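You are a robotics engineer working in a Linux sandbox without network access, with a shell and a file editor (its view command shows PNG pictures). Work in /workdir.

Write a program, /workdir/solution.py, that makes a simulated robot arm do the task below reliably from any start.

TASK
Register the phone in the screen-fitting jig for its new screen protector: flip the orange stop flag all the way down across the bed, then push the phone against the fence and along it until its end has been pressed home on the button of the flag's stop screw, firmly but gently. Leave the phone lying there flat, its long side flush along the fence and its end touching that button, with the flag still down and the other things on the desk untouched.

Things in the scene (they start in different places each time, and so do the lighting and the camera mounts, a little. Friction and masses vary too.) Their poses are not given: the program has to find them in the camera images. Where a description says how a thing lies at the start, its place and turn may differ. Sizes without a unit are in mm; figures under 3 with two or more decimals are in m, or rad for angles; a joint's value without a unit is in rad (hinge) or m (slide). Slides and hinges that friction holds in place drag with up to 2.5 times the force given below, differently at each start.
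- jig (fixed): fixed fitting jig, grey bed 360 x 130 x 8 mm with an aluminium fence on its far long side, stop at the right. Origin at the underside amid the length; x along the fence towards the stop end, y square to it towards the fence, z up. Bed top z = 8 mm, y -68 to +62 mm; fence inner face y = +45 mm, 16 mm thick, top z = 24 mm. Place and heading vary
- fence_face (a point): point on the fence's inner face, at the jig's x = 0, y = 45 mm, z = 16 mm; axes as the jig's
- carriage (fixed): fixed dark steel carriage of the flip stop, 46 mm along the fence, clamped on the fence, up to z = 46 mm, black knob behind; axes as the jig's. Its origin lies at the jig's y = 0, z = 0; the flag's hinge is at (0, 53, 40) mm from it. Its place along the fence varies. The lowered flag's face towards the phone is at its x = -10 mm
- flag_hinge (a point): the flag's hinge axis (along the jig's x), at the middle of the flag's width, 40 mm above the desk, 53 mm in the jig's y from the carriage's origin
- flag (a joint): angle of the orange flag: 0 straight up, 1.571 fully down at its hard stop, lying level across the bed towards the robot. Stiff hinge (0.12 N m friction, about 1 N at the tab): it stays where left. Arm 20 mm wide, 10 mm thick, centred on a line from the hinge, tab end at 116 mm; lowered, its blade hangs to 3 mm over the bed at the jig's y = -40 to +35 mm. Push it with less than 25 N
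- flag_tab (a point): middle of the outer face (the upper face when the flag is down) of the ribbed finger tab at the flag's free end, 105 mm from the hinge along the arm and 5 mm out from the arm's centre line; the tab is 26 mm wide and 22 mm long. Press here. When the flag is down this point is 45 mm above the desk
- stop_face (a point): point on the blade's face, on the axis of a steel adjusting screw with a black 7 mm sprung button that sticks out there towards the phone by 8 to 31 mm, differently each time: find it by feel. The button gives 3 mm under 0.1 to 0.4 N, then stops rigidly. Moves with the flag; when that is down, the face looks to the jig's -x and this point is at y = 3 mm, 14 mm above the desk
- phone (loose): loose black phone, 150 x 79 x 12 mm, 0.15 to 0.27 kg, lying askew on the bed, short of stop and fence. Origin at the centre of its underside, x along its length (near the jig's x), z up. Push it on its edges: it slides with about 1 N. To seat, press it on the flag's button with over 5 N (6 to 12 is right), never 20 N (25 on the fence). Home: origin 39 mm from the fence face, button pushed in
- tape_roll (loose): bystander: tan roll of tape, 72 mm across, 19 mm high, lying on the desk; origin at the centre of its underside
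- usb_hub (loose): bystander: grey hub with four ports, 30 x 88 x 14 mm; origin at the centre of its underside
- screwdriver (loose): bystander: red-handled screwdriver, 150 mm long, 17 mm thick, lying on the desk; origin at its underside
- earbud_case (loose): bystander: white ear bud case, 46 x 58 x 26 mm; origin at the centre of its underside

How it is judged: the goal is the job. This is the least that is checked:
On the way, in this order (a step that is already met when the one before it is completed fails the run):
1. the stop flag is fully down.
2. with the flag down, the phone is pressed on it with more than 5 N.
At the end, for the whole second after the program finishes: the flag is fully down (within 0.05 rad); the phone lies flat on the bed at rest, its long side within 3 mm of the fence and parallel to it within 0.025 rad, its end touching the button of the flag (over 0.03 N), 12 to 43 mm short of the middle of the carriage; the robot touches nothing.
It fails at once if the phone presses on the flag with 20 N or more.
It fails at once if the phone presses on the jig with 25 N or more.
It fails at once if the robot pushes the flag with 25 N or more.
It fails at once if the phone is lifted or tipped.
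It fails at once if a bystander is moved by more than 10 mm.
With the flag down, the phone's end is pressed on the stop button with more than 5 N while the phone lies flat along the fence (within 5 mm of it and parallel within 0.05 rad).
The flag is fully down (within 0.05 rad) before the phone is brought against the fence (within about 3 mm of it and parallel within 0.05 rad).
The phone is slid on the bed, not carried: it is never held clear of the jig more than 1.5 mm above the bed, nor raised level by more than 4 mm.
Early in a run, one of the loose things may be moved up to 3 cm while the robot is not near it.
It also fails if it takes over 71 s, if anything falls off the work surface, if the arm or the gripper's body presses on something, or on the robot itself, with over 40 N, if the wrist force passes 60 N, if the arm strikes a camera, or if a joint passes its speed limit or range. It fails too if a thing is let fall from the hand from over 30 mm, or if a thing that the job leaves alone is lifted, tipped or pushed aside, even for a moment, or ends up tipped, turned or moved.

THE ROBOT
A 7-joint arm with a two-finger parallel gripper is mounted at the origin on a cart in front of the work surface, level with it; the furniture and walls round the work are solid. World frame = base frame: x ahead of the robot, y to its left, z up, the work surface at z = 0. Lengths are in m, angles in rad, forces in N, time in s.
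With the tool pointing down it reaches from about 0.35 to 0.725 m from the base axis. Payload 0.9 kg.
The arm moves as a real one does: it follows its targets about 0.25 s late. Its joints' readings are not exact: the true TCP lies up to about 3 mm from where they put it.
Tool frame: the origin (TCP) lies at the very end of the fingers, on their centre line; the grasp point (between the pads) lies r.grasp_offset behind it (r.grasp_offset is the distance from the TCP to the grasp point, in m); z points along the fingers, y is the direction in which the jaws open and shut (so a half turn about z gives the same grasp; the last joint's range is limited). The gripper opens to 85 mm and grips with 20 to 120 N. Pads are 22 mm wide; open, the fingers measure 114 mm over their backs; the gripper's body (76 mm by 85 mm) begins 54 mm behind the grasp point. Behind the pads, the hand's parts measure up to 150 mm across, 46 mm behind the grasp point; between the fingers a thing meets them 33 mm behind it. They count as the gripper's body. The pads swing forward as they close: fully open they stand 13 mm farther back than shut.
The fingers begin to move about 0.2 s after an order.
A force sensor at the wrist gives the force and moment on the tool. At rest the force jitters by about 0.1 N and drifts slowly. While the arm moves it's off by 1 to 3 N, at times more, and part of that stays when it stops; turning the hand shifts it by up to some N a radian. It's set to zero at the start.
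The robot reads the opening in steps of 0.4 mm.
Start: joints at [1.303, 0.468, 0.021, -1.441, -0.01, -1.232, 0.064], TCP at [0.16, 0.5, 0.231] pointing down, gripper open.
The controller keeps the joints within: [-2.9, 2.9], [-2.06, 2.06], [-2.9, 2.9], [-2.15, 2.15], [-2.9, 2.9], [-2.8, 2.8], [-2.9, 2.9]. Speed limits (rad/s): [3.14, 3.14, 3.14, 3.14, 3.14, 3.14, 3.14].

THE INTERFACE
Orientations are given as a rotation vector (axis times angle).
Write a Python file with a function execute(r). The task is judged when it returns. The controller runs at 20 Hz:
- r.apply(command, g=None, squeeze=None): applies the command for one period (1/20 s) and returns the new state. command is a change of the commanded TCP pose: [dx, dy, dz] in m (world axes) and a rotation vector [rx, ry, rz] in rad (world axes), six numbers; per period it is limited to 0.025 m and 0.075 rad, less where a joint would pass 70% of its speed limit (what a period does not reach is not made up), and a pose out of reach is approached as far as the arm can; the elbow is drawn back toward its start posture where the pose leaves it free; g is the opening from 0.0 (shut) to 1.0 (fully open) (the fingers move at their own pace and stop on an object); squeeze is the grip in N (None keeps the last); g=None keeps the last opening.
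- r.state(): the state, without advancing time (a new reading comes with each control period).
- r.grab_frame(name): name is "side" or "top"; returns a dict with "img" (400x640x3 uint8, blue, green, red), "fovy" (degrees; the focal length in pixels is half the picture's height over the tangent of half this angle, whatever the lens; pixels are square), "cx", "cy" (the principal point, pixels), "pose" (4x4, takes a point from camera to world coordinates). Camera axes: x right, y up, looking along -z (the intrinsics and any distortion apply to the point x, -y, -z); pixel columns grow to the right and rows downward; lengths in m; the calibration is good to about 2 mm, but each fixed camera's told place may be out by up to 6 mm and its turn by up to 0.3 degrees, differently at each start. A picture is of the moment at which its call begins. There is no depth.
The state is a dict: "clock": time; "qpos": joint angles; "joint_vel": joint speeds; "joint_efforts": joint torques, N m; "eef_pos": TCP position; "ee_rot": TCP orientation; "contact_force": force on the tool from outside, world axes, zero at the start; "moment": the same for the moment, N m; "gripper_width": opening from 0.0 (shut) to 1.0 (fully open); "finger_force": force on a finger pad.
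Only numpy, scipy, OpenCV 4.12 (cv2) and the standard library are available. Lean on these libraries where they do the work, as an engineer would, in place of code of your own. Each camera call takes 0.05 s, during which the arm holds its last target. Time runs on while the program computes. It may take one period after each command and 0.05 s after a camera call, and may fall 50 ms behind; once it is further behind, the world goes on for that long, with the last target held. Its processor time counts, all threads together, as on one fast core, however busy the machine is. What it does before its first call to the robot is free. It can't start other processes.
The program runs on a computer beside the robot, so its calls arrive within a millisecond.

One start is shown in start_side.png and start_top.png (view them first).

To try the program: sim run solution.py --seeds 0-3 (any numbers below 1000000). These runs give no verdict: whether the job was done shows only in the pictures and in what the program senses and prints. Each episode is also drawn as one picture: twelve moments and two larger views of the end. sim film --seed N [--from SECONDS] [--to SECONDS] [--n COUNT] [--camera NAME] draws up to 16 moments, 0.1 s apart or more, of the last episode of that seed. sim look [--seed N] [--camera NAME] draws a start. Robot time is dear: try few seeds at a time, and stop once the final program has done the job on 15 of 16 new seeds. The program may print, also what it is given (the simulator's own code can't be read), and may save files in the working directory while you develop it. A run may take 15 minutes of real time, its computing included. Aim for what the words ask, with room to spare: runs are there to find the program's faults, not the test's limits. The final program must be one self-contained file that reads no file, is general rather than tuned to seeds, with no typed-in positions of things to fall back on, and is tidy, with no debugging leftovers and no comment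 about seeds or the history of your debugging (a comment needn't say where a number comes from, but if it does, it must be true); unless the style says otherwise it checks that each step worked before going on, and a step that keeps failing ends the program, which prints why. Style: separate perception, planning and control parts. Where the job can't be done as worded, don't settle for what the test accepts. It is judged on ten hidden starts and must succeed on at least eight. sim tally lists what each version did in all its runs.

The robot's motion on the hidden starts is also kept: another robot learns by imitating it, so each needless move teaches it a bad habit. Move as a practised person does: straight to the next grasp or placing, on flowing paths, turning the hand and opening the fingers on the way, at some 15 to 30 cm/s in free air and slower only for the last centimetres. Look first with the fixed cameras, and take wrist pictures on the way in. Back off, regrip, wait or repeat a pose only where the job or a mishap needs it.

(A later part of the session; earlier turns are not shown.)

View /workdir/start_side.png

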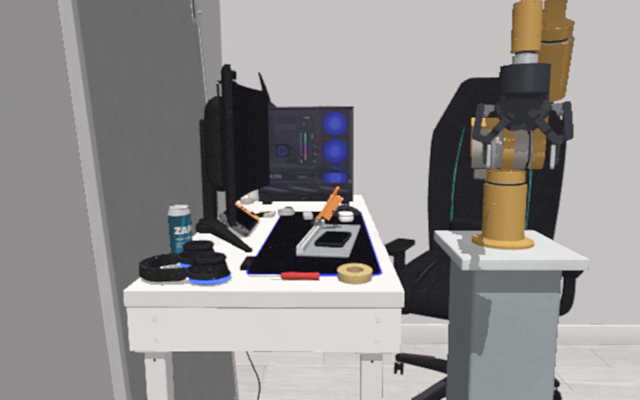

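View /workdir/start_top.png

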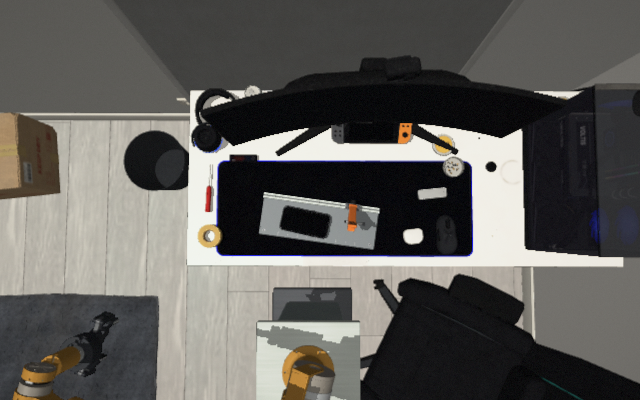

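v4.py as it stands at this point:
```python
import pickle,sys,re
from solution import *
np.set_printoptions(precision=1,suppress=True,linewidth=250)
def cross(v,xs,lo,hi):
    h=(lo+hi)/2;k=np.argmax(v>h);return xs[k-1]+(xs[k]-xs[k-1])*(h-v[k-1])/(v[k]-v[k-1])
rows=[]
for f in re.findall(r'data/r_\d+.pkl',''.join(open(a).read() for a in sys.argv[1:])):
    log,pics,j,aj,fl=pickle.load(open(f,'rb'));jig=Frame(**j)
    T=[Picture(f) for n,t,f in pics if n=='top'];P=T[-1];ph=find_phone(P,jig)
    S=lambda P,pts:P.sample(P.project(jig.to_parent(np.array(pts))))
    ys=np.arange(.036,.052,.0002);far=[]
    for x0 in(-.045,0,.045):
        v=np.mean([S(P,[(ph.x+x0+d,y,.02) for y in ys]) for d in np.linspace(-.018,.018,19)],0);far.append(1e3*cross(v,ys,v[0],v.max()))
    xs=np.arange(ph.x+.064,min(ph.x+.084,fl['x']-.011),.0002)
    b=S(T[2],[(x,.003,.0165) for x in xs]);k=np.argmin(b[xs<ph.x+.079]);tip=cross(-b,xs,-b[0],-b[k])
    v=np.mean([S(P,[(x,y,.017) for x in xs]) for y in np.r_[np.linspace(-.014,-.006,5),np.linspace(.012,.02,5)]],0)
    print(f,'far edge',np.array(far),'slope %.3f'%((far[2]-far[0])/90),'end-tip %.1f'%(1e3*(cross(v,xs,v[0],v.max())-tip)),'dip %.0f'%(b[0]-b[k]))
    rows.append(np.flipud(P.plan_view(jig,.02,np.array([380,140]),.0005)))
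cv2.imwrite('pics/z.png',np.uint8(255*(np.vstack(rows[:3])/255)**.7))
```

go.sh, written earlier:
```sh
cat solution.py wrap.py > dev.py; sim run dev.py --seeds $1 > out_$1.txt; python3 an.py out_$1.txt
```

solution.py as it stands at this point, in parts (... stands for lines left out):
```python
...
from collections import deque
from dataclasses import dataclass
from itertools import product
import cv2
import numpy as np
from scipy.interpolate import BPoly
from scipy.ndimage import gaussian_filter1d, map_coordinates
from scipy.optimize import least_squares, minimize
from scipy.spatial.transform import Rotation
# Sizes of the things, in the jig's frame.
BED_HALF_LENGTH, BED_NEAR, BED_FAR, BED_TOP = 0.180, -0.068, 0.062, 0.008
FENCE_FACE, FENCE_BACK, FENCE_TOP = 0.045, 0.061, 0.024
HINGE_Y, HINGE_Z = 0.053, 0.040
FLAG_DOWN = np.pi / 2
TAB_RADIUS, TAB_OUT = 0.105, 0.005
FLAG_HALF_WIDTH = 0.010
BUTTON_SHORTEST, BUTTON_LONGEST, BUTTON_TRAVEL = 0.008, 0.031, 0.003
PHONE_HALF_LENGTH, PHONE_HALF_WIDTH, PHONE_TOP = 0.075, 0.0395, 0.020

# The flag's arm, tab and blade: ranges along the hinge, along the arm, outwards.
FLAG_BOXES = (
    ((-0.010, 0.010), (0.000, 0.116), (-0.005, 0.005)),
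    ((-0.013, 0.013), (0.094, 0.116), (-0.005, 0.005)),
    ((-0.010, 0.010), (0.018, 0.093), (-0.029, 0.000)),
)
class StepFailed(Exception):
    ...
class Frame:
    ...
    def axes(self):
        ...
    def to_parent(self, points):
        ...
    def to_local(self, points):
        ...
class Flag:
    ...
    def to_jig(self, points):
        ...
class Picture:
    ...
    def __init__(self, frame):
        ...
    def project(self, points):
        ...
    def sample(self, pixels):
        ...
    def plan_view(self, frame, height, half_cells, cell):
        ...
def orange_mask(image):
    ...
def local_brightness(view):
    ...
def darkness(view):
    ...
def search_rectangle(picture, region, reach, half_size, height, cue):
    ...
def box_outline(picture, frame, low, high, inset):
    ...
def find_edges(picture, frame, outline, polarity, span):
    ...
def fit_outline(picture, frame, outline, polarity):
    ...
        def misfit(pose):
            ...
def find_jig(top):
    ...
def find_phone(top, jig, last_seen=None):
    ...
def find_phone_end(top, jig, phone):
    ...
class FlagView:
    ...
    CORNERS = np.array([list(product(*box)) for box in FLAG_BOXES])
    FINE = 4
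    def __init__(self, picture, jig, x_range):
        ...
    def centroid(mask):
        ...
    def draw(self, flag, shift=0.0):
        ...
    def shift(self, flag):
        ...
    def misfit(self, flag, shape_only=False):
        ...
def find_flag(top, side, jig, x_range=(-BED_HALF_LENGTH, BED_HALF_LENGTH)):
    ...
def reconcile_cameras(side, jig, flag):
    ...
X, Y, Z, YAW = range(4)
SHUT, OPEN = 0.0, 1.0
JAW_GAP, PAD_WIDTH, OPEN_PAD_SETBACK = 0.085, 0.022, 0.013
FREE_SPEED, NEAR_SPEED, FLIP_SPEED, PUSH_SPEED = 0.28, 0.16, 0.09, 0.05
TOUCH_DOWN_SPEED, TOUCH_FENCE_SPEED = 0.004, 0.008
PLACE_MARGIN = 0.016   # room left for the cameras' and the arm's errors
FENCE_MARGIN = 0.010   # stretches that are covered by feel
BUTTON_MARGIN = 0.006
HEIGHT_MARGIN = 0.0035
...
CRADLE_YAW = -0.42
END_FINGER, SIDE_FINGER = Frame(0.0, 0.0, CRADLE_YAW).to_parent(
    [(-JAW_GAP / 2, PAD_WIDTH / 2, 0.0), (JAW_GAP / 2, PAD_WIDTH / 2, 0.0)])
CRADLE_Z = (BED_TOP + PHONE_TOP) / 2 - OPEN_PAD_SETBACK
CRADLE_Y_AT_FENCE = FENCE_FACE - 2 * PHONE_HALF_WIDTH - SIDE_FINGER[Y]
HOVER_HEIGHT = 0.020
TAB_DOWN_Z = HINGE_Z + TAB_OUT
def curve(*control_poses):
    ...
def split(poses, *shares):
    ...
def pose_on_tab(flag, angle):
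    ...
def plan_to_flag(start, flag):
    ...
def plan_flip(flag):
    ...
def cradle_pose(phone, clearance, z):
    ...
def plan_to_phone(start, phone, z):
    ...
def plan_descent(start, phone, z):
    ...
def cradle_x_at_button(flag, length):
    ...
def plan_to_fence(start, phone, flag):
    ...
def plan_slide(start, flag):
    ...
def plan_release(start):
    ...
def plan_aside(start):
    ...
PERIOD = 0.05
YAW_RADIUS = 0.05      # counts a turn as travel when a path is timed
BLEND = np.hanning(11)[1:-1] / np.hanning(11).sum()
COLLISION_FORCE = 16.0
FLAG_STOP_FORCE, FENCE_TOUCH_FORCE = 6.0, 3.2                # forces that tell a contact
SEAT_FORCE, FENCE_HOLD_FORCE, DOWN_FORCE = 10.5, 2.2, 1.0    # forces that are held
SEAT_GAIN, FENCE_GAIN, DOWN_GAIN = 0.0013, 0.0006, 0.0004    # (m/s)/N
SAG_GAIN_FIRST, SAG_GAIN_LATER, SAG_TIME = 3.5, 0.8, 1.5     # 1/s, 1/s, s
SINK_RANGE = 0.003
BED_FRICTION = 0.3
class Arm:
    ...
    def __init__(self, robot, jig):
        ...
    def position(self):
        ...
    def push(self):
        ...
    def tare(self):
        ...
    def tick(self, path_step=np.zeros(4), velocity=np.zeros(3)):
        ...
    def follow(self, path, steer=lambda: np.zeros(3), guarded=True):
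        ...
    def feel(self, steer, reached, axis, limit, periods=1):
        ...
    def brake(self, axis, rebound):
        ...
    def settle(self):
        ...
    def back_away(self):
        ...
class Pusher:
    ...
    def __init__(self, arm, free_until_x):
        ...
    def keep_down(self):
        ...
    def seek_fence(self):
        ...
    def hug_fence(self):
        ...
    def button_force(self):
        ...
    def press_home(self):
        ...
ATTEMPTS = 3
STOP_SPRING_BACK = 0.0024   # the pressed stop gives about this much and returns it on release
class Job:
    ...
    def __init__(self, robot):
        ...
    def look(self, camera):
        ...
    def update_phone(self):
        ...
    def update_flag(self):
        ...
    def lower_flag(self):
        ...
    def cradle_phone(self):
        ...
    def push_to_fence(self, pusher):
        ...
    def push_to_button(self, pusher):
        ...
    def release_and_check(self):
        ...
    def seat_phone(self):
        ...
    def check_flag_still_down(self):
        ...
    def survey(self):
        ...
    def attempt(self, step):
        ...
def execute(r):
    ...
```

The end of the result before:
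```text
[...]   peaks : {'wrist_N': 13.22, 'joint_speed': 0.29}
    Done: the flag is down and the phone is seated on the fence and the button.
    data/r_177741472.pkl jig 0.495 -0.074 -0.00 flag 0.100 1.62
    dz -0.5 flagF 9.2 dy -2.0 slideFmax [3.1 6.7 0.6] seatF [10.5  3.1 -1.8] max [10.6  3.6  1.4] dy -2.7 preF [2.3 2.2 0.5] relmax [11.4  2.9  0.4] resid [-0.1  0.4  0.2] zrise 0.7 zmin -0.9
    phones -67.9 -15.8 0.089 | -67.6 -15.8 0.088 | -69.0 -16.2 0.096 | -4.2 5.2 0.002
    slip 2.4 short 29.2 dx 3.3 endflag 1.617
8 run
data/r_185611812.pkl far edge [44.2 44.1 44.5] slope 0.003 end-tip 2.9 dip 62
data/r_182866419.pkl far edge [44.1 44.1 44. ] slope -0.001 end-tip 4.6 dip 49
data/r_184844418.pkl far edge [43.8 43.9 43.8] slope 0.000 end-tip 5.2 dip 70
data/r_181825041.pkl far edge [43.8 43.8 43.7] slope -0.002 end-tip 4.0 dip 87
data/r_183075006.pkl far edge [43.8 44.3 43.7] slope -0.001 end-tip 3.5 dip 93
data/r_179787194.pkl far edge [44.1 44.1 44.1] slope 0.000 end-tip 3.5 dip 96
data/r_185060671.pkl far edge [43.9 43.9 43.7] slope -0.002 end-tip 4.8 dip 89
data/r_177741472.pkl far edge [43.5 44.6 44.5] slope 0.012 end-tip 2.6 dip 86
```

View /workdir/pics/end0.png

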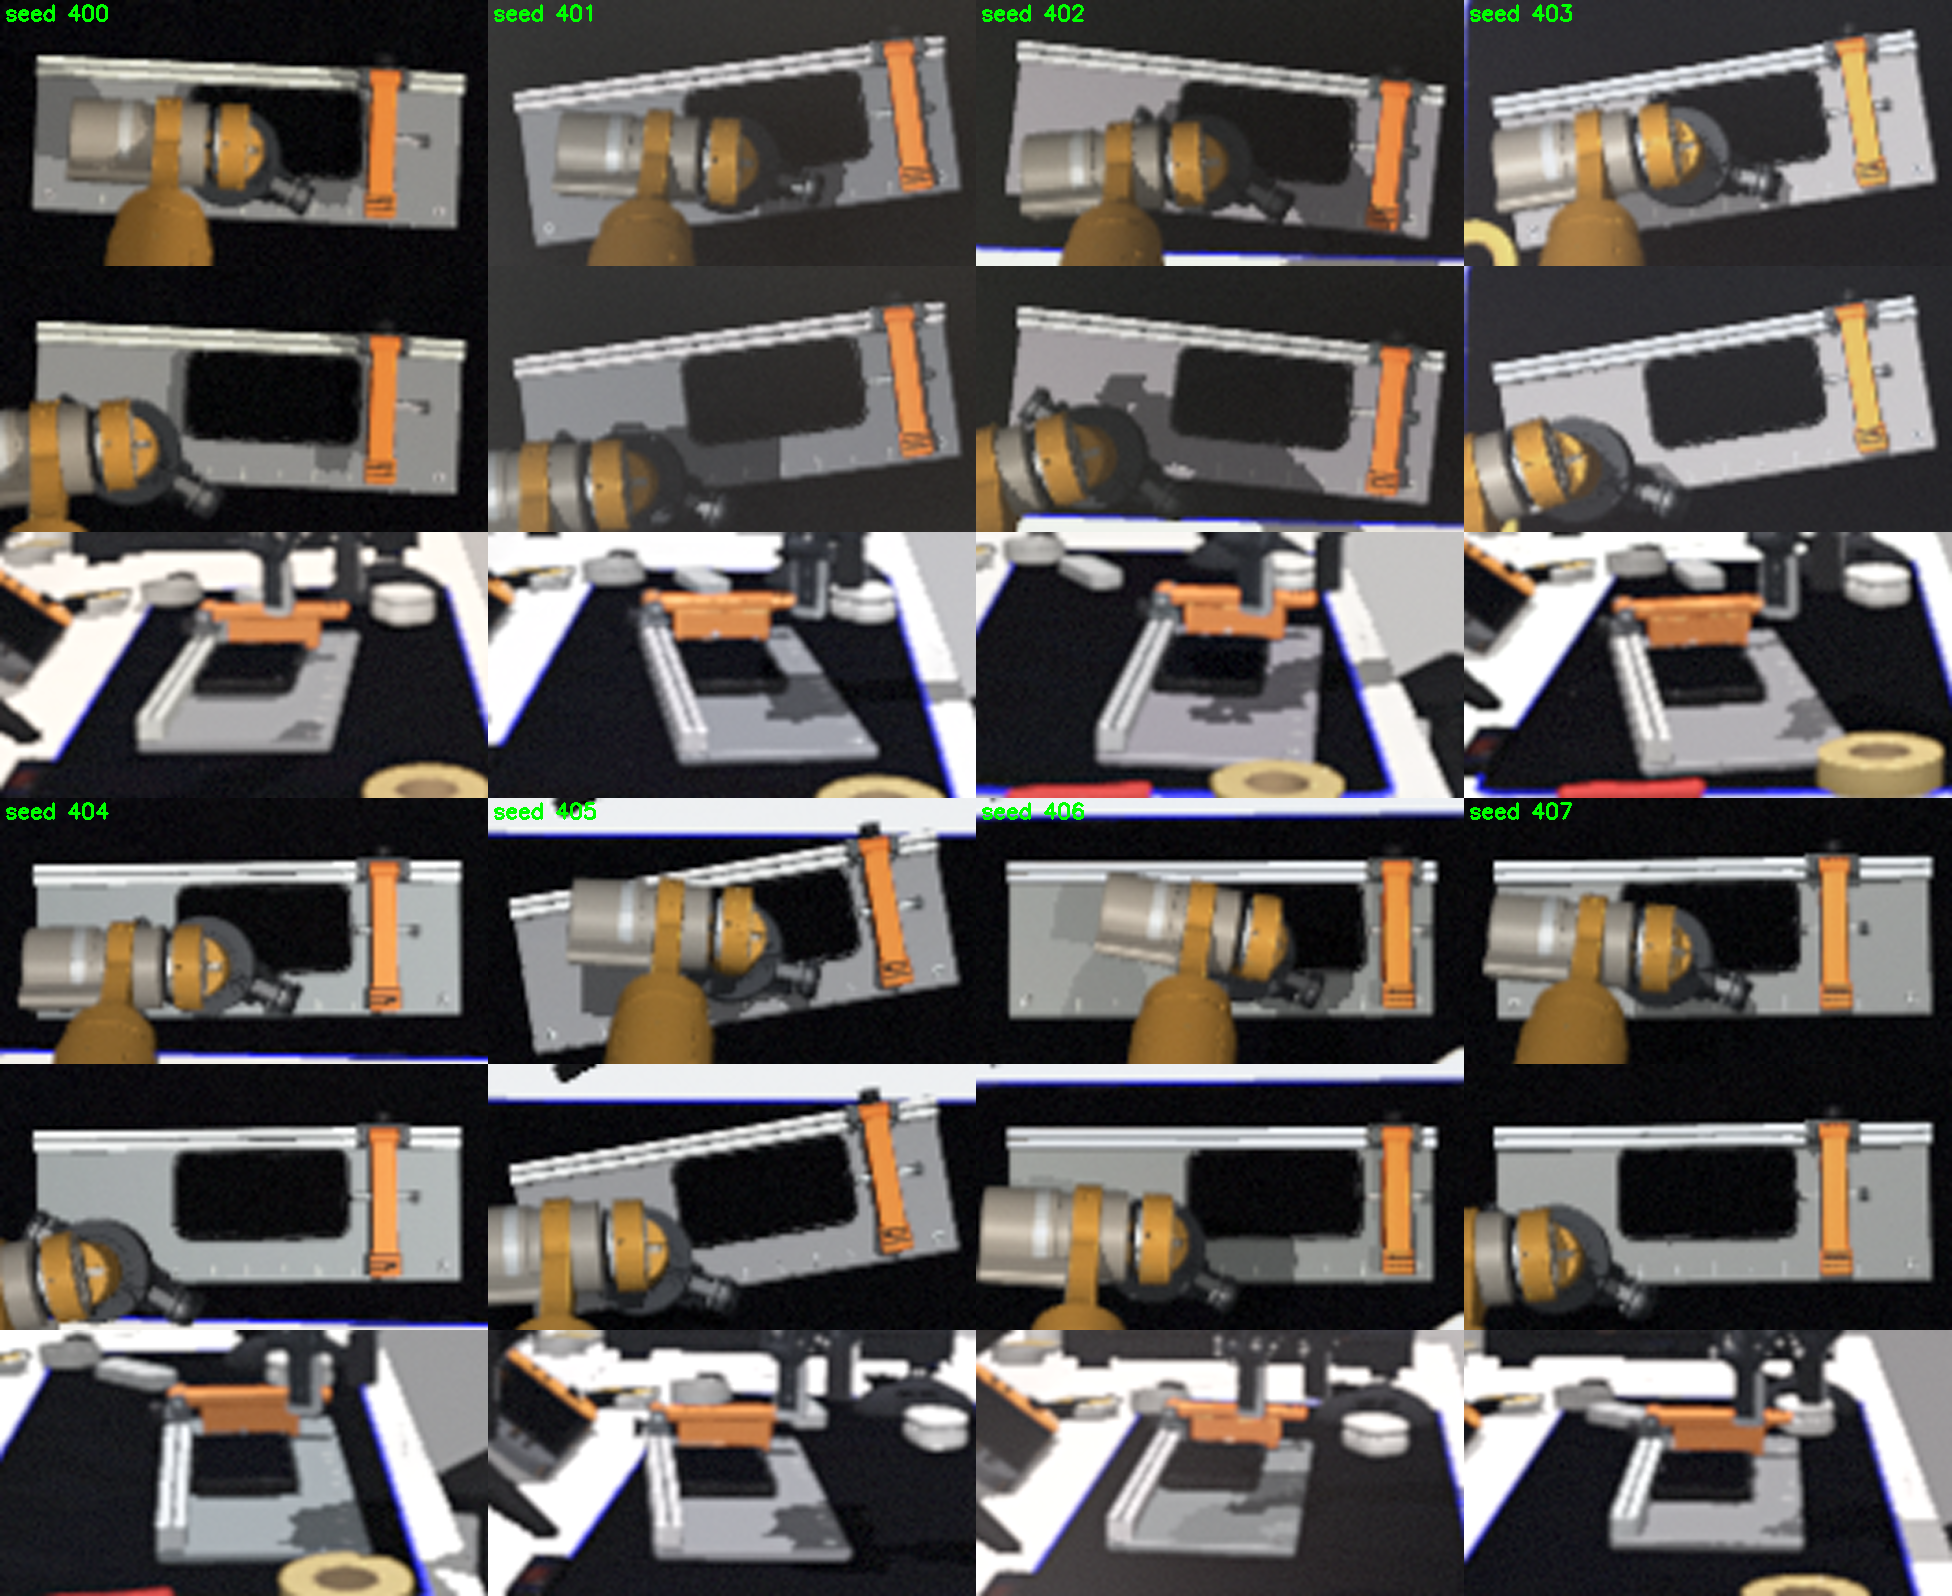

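```bash
cd /workdir; cat > v5.py <<'E'
import pickle,glob
from solution import *
out=[]
for f in glob.glob('data/r_*.pkl'):
    log,pics,j,aj,_=pickle.load(open(f,'rb'));j=Frame(**j);aj=Frame(**aj);P=Picture(pics[0][2])
    X_,Y_=np.meshgrid(np.arange(-.5,-.15,.001),np.arange(-.25,.15,.001));px=P.project(j.to_parent(np.dstack([X_,Y_,X_*0+.019]))).astype(np.float32)
    h=cv2.cvtColor(cv2.remap(P.image,px[...,0],px[...,1],1),cv2.COLOR_BGR2HSV);m=cv2.inRange(h,(14,60,90),(32,255,255))
    c=max(cv2.findContours(m,0,1)[0],key=cv2.contourArea);(u,v),r=cv2.minEnclosingCircle(c);C=np.array([u/1e3-.5,v/1e3-.25]);d=9
    for l in log:
        p=aj.to_local(l[3]['eef_pos'])
        if p[2]<.012: d=min(d,np.linalg.norm(Frame(p[0],p[1],l[1][3]).to_parent([(a,b,0) for a in(-.057,.057) for b in(-.011,0,.011)])[:,:2]-C,axis=1).min()-.036)
    out.append((round(d*1e3,1),f,(C*1e3).round(),round(r),j.to_parent([*C,0]).round(3)))
for o in sorted(out,key=lambda o:o[0])[:6]:print(o)
log,pics,j,aj,_=pickle.load(open('data/r_181825041.pkl','rb'));T=[x for n,t,x in pics if n=='top'];c=Picture(T[0]).project(Frame(**j).to_parent([-.17,-.04,0])).astype(int)
cv2.imwrite('pics/z.png',np.hstack([cv2.resize(T[k]['img'][c[1]-35:c[1]+35,c[0]-35:c[0]+35],None,fx=7,fy=7,interpolation=2) for k in(0,1,3)]))
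E
python3 v5.py; python3 an.py d data/r_181825041.pkl 7.3 8.6 2
```

View /workdir/pics/z.png

```text
(np.float64(-2.2), 'data/r_181825041.pkl', array([-214.,  -74.]), 38, array([0.412, 0.263, 0.   ]))
(np.float64(36.6), 'data/r_182533747.pkl', array([-254.,   -2.]), 37, array([0.426, 0.269, 0.   ]))
(np.float64(40.6), 'data/r_184844418.pkl', array([-250.,  -50.]), 37, array([0.419, 0.319, 0.   ]))
(np.float64(43.5), 'data/r_177112056.pkl', array([-246.,  -96.]), 37, array([0.41 , 0.267, 0.   ]))
(np.float64(49.1), 'data/r_183075006.pkl', array([-267.,  -45.]), 37, array([0.399, 0.295, 0.   ]))
(np.float64(53.0), 'data/r_179904917.pkl', array([-246.,  -20.]), 37, array([0.413, 0.301, 0.   ]))
7.35 e_phone.follow [ -7.  -55.3  72.8] [-62.9  -5.6  -0.8] [ 1.8 -2.   0.8] 0.93
7.45 e_phone.follow [-33.4 -57.4  72.9] [-60.9  -5.3  -5.2] [-0.5 -1.4  0.6] 1.00
7.55 e_phone.follow [-59.4 -58.7  72.9] [-53.5  -5.4 -12.5] [ 0.7 -3.3 -1.1] 1.00
7.65 e_phone.follow [-83.  -60.2  70.1] [-41.   -4.7 -20.6] [ 1.3 -0.5 -0.3] 1.00
7.80 e_phone.follow [-109.   -62.7   60.5] [-20.1  -2.7 -24.3] [-0.1 -2.7 -0.6] 1.00
7.90 e_phone.follow [-118.2  -63.5   52.5] [-12.6  -2.2 -28.7] [ 0.1 -1.8  0. ] 1.00
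8.00 e_phone.follow [-123.   -63.8   42.1] [ -8.3  -2.2 -27.6] [-1.3 -2.9  0.5] 1.00
8.10 o_fence.follow [-126.7  -64.7   30.5] [ -4.5  -1.2 -22.9] [-0.2 -1.3  0.1] 1.00
8.20 o_fence.follow [-129.2  -65.4   20.6] [ -1.    0.5 -17.7] [ 0.1 -2.5  0.3] 1.00
8.30 o_fence.follow [-131.2  -65.7   13. ] [  3.3   3.2 -12.1] [ 0.1 -2.9  0.9] 1.00
8.40 o_fence.follow [-131.2  -64.9    7.6] [ 6.2  5.8 -7.1] [ 0.2 -3.4 -0.1] 1.00
8.50 o_fence.follow [-128.9  -64.4    3.8] [ 6.8  9.1 -3.4] [-0.1 -2.7  0.2] 1.00
```

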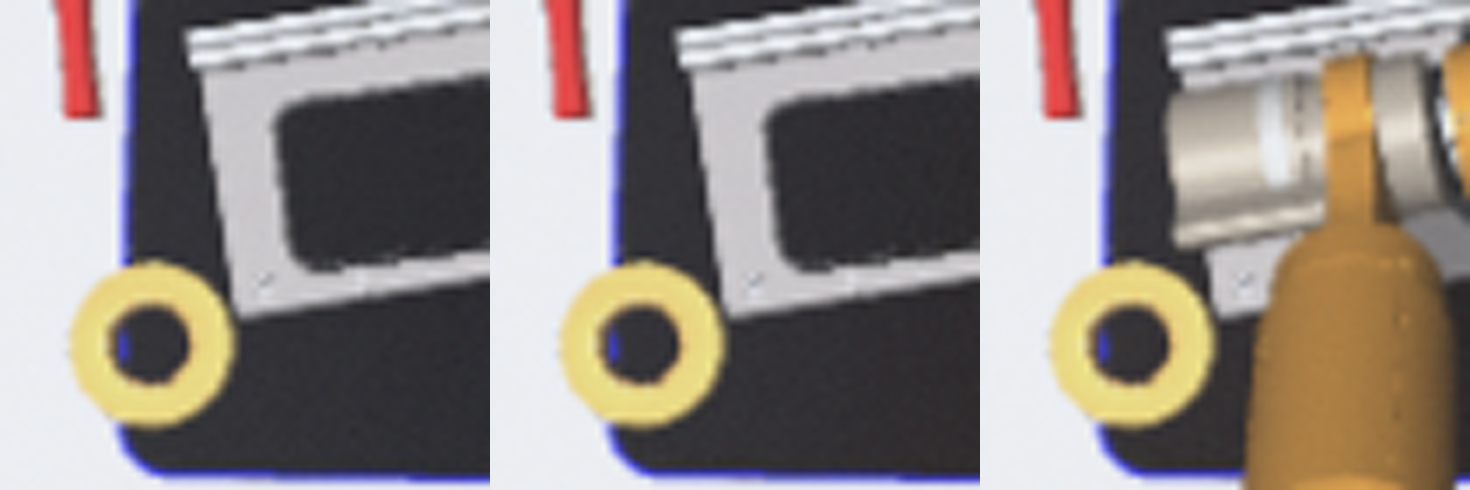

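```bash
cd /workdir; md5sum solution.py; sh go.sh 408-412; python3 v4.py out_408-412.txt; sim run solution.py --seeds 413-415 | tee o.txt; python3 - <<'E'
import re,cv2,numpy as np
I=[cv2.imread(f) for f in re.findall(r'/workdir/pics/\S+png',open('o.txt').read())];print([i.shape for i in I]);cv2.imwrite('pics/z.png',np.vstack(I))
E
```

View /workdir/pics/end0.png

View /workdir/pics/z.png

```text
d81203e1d2a603b0b9b955cda7107af0  solution.py
seed 408: ran (17.53 s, 0.08 s of it while the program computed)
  peaks : {'wrist_N': 12.91, 'joint_speed': 0.31}
    Done: the flag is down and the phone is seated on the fence and the button.
    data/r_182511645.pkl jig 0.480 -0.042 -0.21 flag 0.119 1.57
    dz -0.4 flagF 13.8 dy 2.8 slideFmax [1.9 6.5 0.9] seatF [10.4  3.1 -0.7] max [10.5  3.5  1.6] dy 2.5 preF [ 1.3  2.2 -2.4] relmax [11.2  3.4  1.7] resid [ 0.3  0.  -0.2] zrise 0.7 zmin 0.3
    phones -39.8 -15.9 0.012 | -40.2 -16.0 0.005 | -40.3 -16.6 0.020 | 24.7 5.5 -0.002
    slip 2.2 short 19.8 dx -1.5 endflag 1.579
seed 409: ran (17.6 s, 0.1 s of it while the program computed)
  peaks : {'wrist_N': 18.72, 'joint_speed': 0.28}
    Done: the flag is down and the phone is seated on the fence and the button.
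    data/r_178250624.pkl jig 0.486 -0.088 0.16 flag 0.106 1.57
    dz -0.5 flagF 12.1 dy 5.5 slideFmax [ 2.5  5.5 -1.7] seatF [ 12.8   3.  -10.2] max [13.1  4.1  2. ] dy 4.9 preF [ 1.9  3.6 -3.8] relmax [13.6  5.5 -5.2] resid [-0.1 -0.1  1.2] zrise 0.9 zmin -0.7
    phones -54.5 -7.9 -0.010 | -54.6 -8.3 0.000 | -55.7 -9.2 -0.001 | 2.8 5.6 -0.005
    slip 1.8 short 27.9 dx 6.1 endflag 1.573
seed 410: ran (19.67 s, 0.07 s of it while the program computed)
  peaks : {'wrist_N': 11.89, 'joint_speed': 0.29}
    Done: the flag is down and the phone is seated on the fence and the button.
    data/r_184383605.pkl jig 0.528 0.004 -0.02 flag 0.117 1.59
    dz -0.5 flagF 12.3 dy 4.4 slideFmax [ 2.4  6.8 -0.8] seatF [10.4  2.8 -1.4] max [10.6  3.6  1.3] dy 3.8 preF [1.4 2.2 0.3] relmax [11.2  3.1  1.1] resid [-0.1  0.7 -0.3] zrise 0.8 zmin -0.6
    phones -48.1 -12.0 0.021 | -47.5 -11.9 0.049 | -48.3 -13.0 0.044 | 22.8 6.4 0.004
    slip 2.8 short 18.9 dx 16.0 endflag 1.576
seed 411: ran (19.38 s, 0.08 s of it while the program computed)
  peaks : {'wrist_N': 11.3, 'joint_speed': 0.29}
    Done: the flag is down and the phone is seated on the fence and the button.
    data/r_185317523.pkl jig 0.505 0.072 0.11 flag 0.140 1.61
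    dz -0.5 flagF 11.3 dy 7.7 slideFmax [2.7 6.5 1.5] seatF [10.5  3.1 -1. ] max [10.8  3.7  0.9] dy 7.3 preF [2.6 2.5 0.4] relmax [11.   3.4  1.2] resid [ 0.3 -0.1 -0. ] zrise 0.8 zmin -0.8
    phones -49.1 -14.9 0.029 | -49.0 -14.9 0.030 | -50.0 -17.0 0.030 | 34.5 5.6 -0.002
    slip 2.6 short 30.3 dx 11.4 endflag 1.584
seed 412: ran (18.8 s, 0.05 s of it while the program computed)
  peaks : {'wrist_N': 13.56, 'joint_speed': 0.29}
    Done: the flag is down and the phone is seated on the fence and the button.
    data/r_182278100.pkl jig 0.548 0.005 -0.17 flag 0.127 1.56
    dz -0.6 flagF 14.9 dy 3.5 slideFmax [3.5 6.5 1.1] seatF [10.3  2.9 -0.8] max [10.4  3.6  1.8] dy 2.8 preF [3.6 2.4 0.9] relmax [10.8  3.   1.8] resid [ 0.7 -0.8  0.1] zrise 0.7 zmin -1.1
    phones -47.2 -17.3 0.011 | -46.4 -17.4 0.011 | -48.6 -18.5 0.036 | 19.7 5.2 0.003
    slip 2.4 short 32.7 dx 10.3 endflag 1.553
5 run
data/r_182511645.pkl far edge [44.1 44.1 44.1] slope -0.001 end-tip 5.0 dip 68
data/r_178250624.pkl far edge [43.9 43.9 43.9] slope -0.000 end-tip 5.1 dip 85
data/r_184383605.pkl far edge [44.7 44.6 43.7] slope -0.010 end-tip 1.8 dip 114
data/r_185317523.pkl far edge [44.2 44.1 43.8] slope -0.004 end-tip 4.3 dip 83
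data/r_182278100.pkl far edge [43.8 43.9 43.7] slope -0.001 end-tip 3.8 dip 81
seed 413: ran (18.5 s, 0.05 s of it while the program computed)
  peaks (forces smoothed over 0.04 s; joint_speed as a share of its limit): {'wrist_N': 11.97, 'joint_speed': 0.29}
  printed:
    Done: the flag is down and the phone is seated on the fence and the button.
seed 414: ran (18.3 s)
  peaks (forces smoothed over 0.04 s; joint_speed as a share of its limit): {'wrist_N': 15.92, 'joint_speed': 0.27}
  printed:
    Done: the flag is down and the phone is seated on the fence and the button.
seed 415: ran (18.25 s)
  peaks (forces smoothed over 0.04 s; joint_speed as a share of its limit): {'wrist_N': 12.38, 'joint_speed': 0.3}
  printed:
    Done: the flag is down and the phone is seated on the fence and the button.
seed 413 drawn, picture: /workdir/pics/film_67_413.png
seed 414 drawn, picture: /workdir/pics/film_67_414.png
seed 415 drawn, picture: /workdir/pics/film_67_415.png
3 run
[(1125, 1200, 3), (1125, 1200, 3), (1125, 1200, 3)]
```

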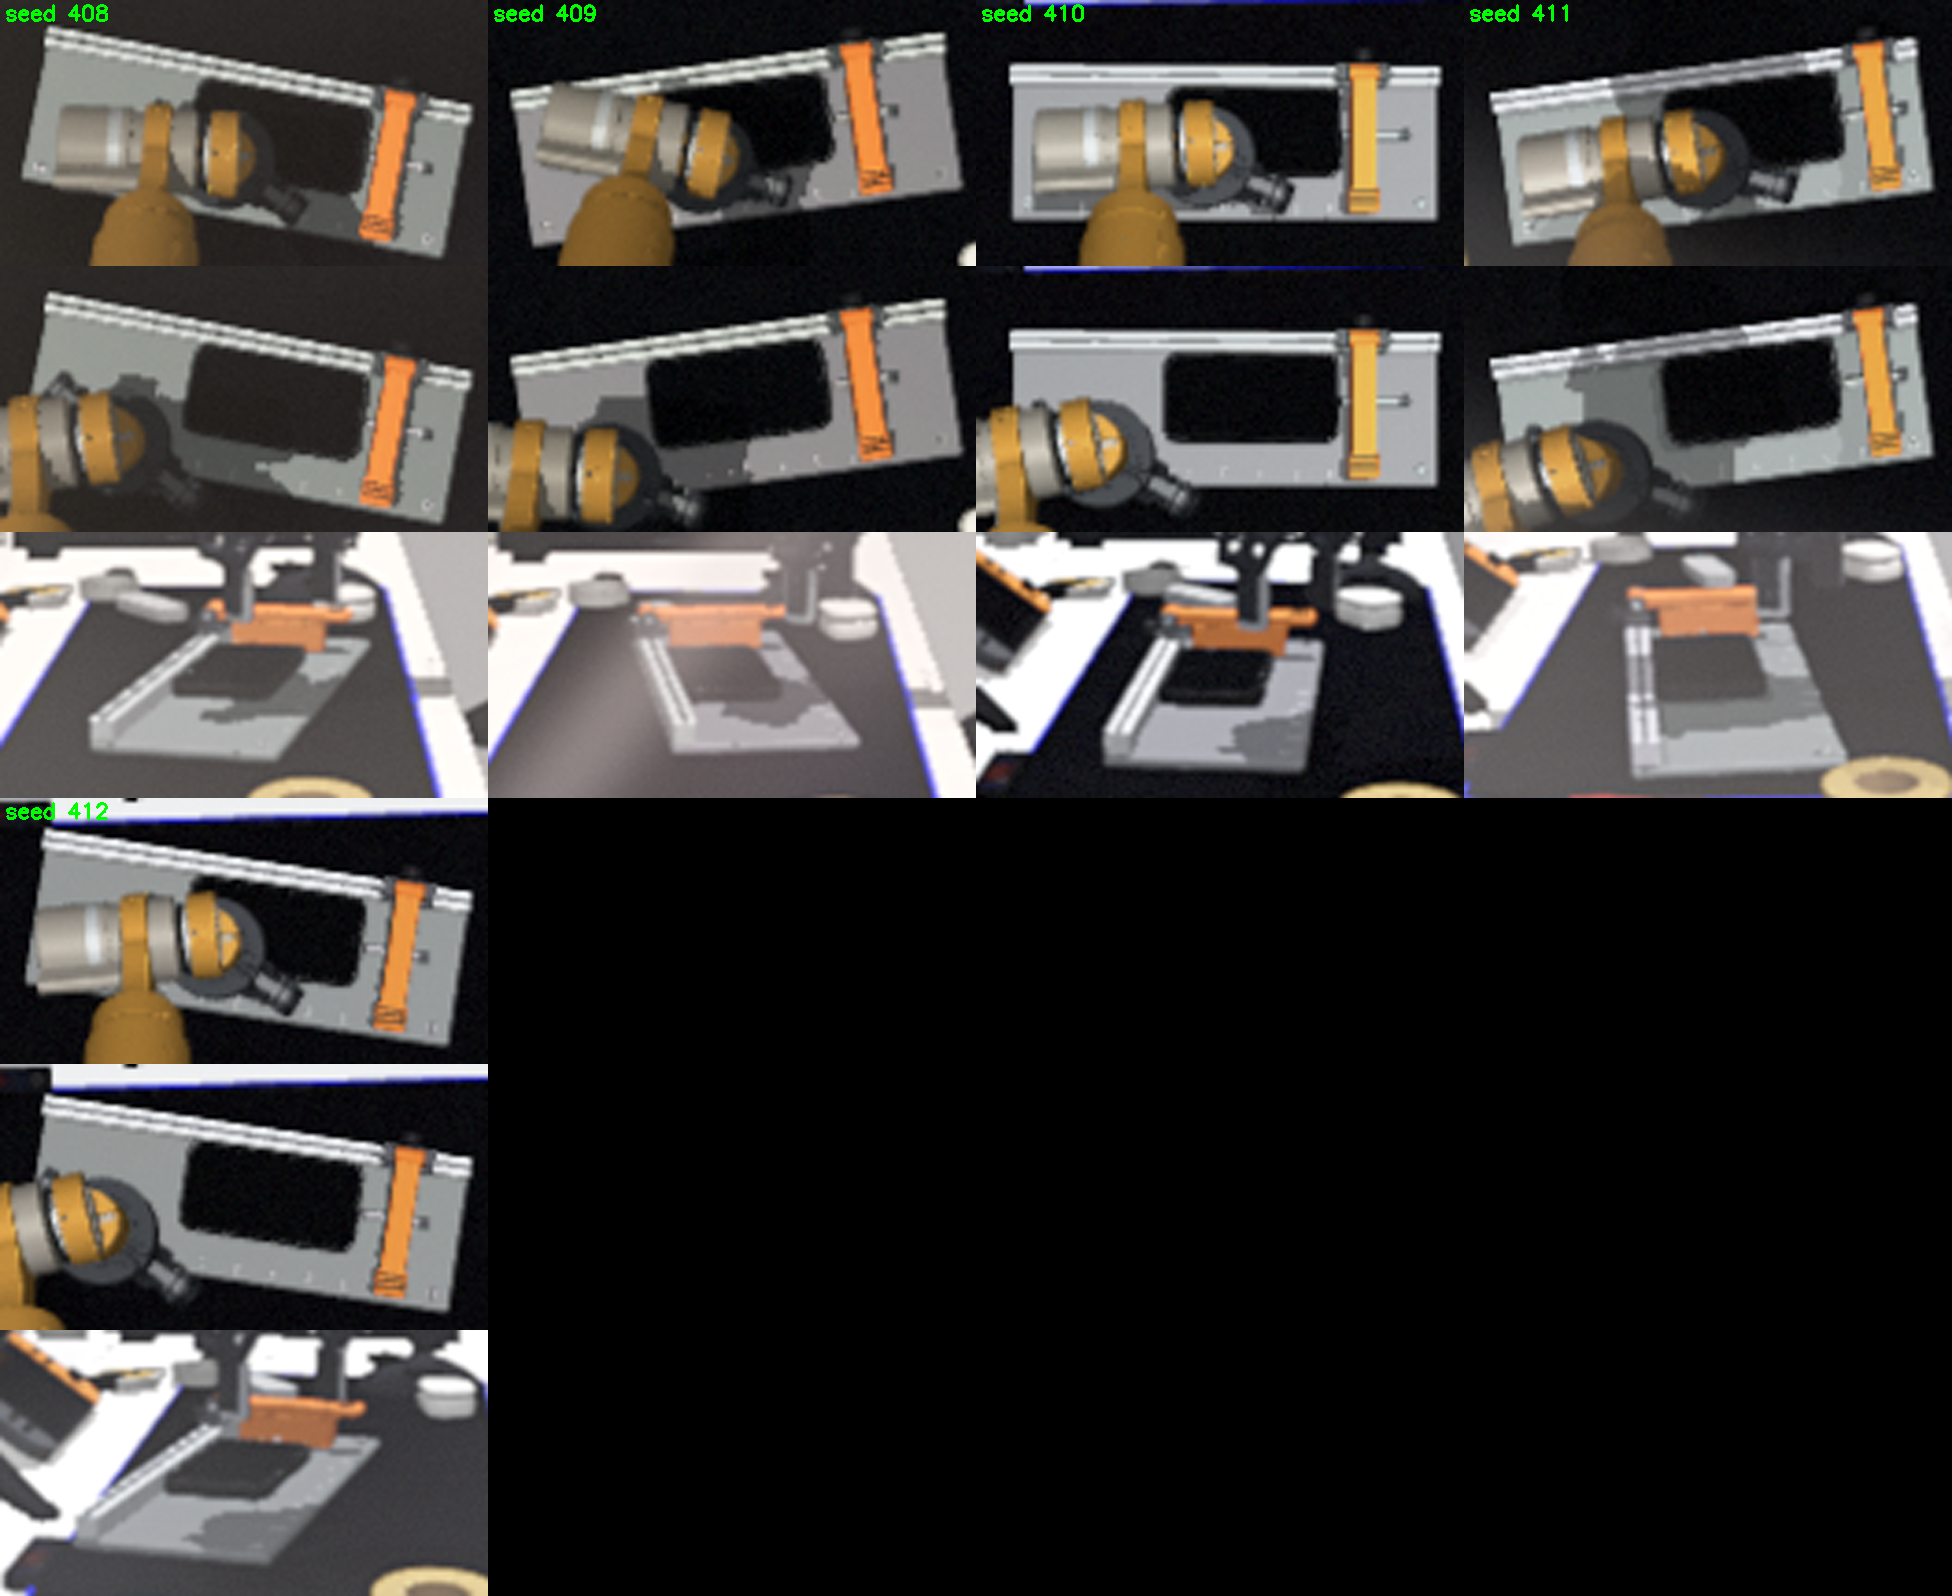

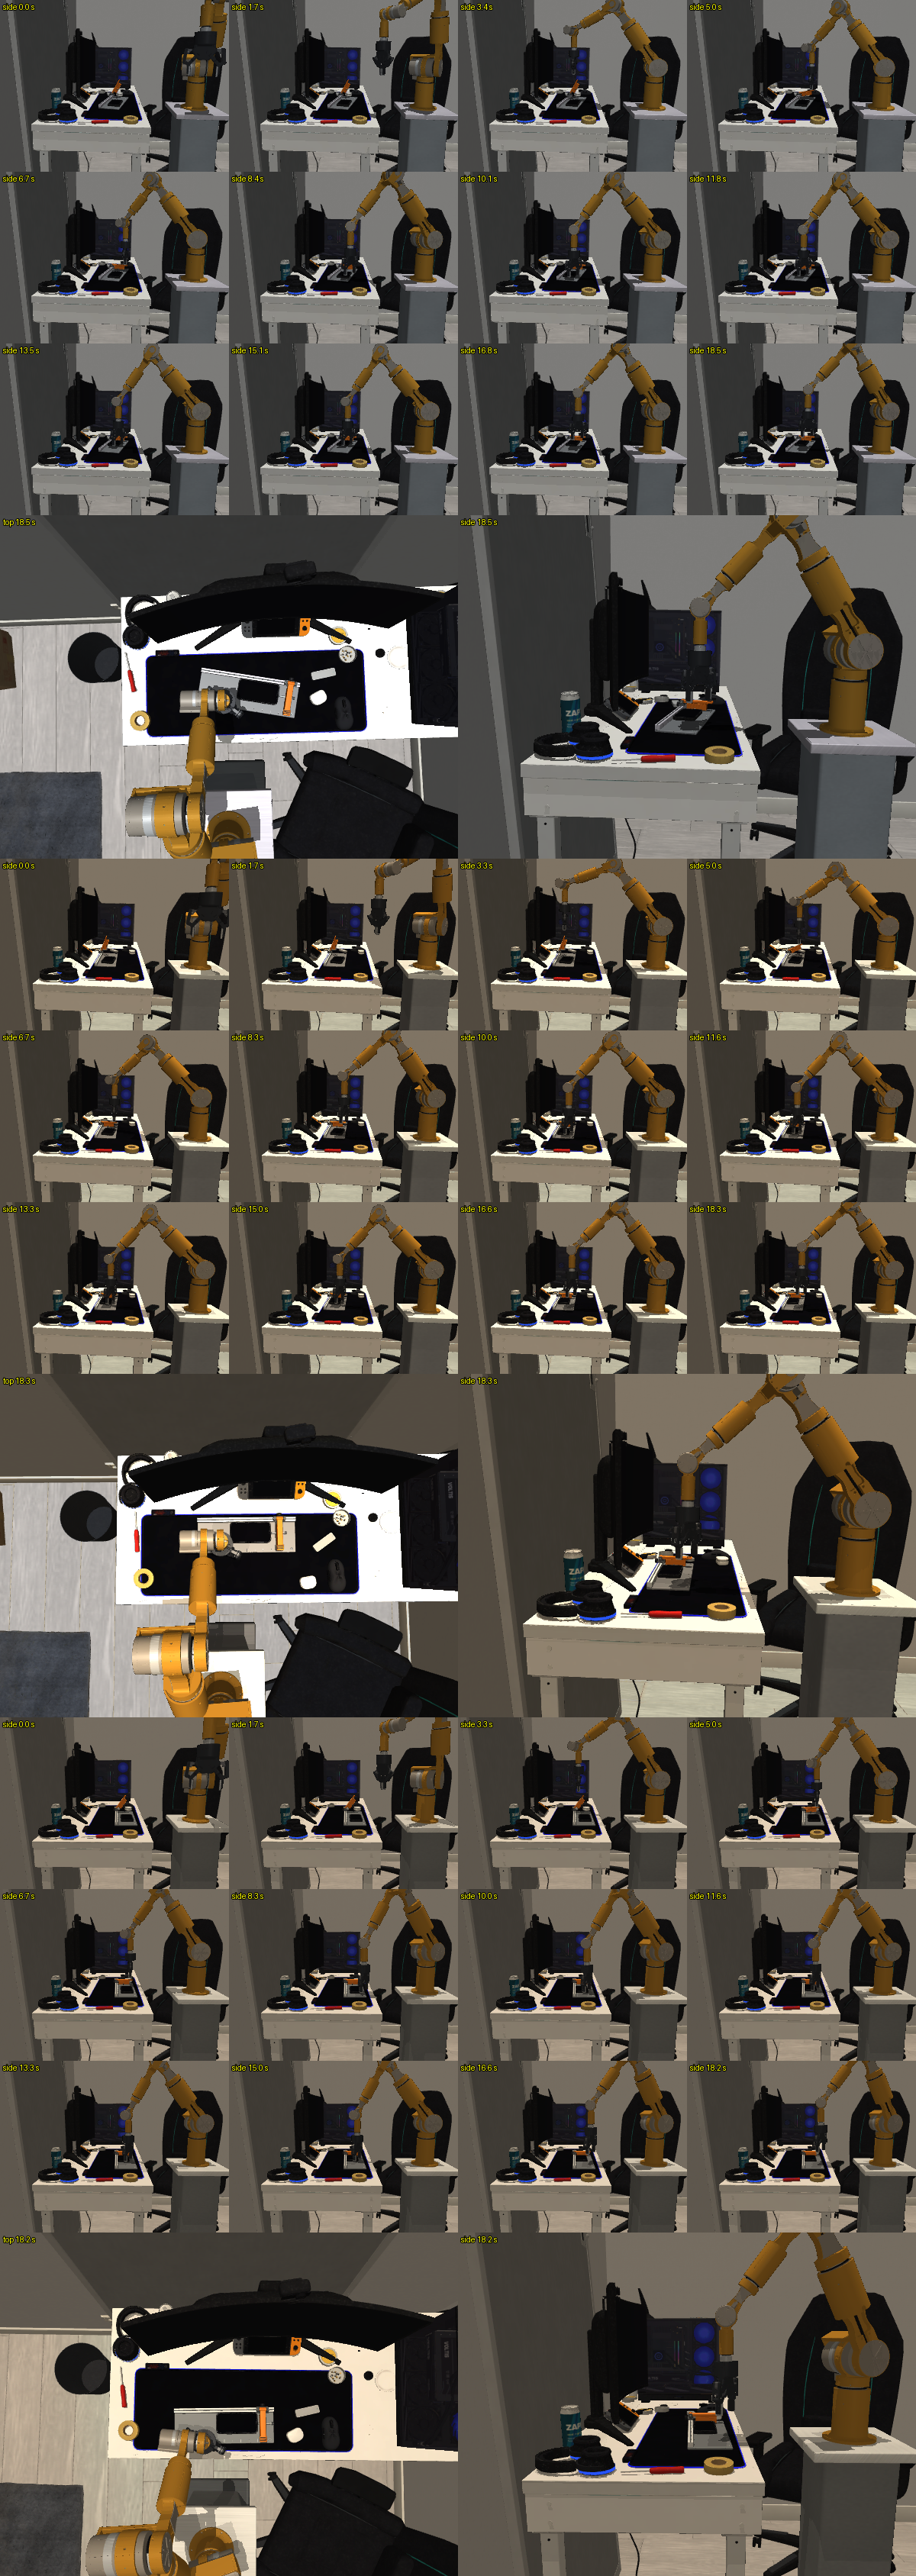

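```bash
cd /workdir; mkdir -p dev; for f in *.py *.txt go.sh; do [ "$f" = solution.py ] || mv "$f" dev/; done; md5sum solution.py; grep -nEi 'seed|pickle|open\(|debug|print' solution.py; python3 -c "
import re;s=open('solution.py').read()
print('unused:',[n for n in set(re.findall(r'\b[A-Z][A-Z_]{3,}\b|(?<=def )\w+',s)) if len(re.findall(r'\b'+n+r'\b',s))<2])"; sim tally | tail -30
```

```text
d81203e1d2a603b0b9b955cda7107af0  solution.py
691:                print(f"Trying again: {failure}.")
702:        print(f"Stopped: {failure}.")
704:        print("Done: the flag is down and the phone is seated on the fence and the button.")
unused: ['TM_CCORR', 'BUTTON_SHORTEST', 'CC_STAT_AREA', 'execute', 'INTER_AREA']
version 1, grab.py: 6 runs, on seeds 0-5; peak wrist force 0 N, highest fall 0 mm, largest shift of a thing to be left alone 0 mm
version 2, exp.py: 1 runs, on seeds 4; peak wrist force 19 N, highest fall 5 mm, largest shift of a thing to be left alone 0 mm
version 3, dev.py: 3 runs, on seeds 0-2; peak wrist force 19 N, highest fall 0 mm, largest shift of a thing to be left alone 0 mm
version 4, exp.py: 1 runs, on seeds 1; peak wrist force 14 N, highest fall 0 mm, largest shift of a thing to be left alone 0 mm
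version 5, dev.py: 3 runs, on seeds 3-5; peak wrist force 13 N, highest fall 0 mm, largest shift of a thing to be left alone 0 mm
version 6, dev.py: 4 runs, on seeds 10-13; peak wrist force 13 N, highest fall 0 mm, largest shift of a thing to be left alone 0 mm
version 7, exp.py: 1 runs, on seeds 14; peak wrist force 11 N, highest fall 0 mm, largest shift of a thing to be left alone 0 mm
version 8, dev.py: 13 runs, on seeds 100-112; peak wrist force 14 N, highest fall 0 mm, largest shift of a thing to be left alone 0 mm
version 9, dev.py: 11 runs, on seeds 108,110-111,200-207; peak wrist force 14 N, highest fall 0 mm, largest shift of a thing to be left alone 0 mm
version 10, dev.py: 8 runs, on seeds 300-307; peak wrist force 16 N, highest fall 0 mm, largest shift of a thing to be left alone 0 mm
version 11, dev.py: 13 runs, on seeds 400-412; peak wrist force 19 N, highest fall 0 mm, largest shift of a thing to be left alone 0 mm
version 12, solution.py as it stands: 3 runs, on seeds 413-415; peak wrist force 16 N, highest fall 0 mm, largest shift of a thing to be left alone 0 mm
```

```bash
cd /workdir; cp solution.py dev/validated.py; sed -i 's/^BUTTON_SHORTEST, BUTTON_LONGEST, BUTTON_TRAVEL = 0.008, /BUTTON_LONGEST, BUTTON_TRAVEL = /' solution.py; diff dev/validated.py solution.py; python3 -c "import solution as s; print(s.BUTTON_LONGEST, s.BUTTON_TRAVEL)"
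```

```text
29c29
< BUTTON_SHORTEST, BUTTON_LONGEST, BUTTON_TRAVEL = 0.008, 0.031, 0.003
---
> BUTTON_LONGEST, BUTTON_TRAVEL = 0.031, 0.003
0.031 0.003
```

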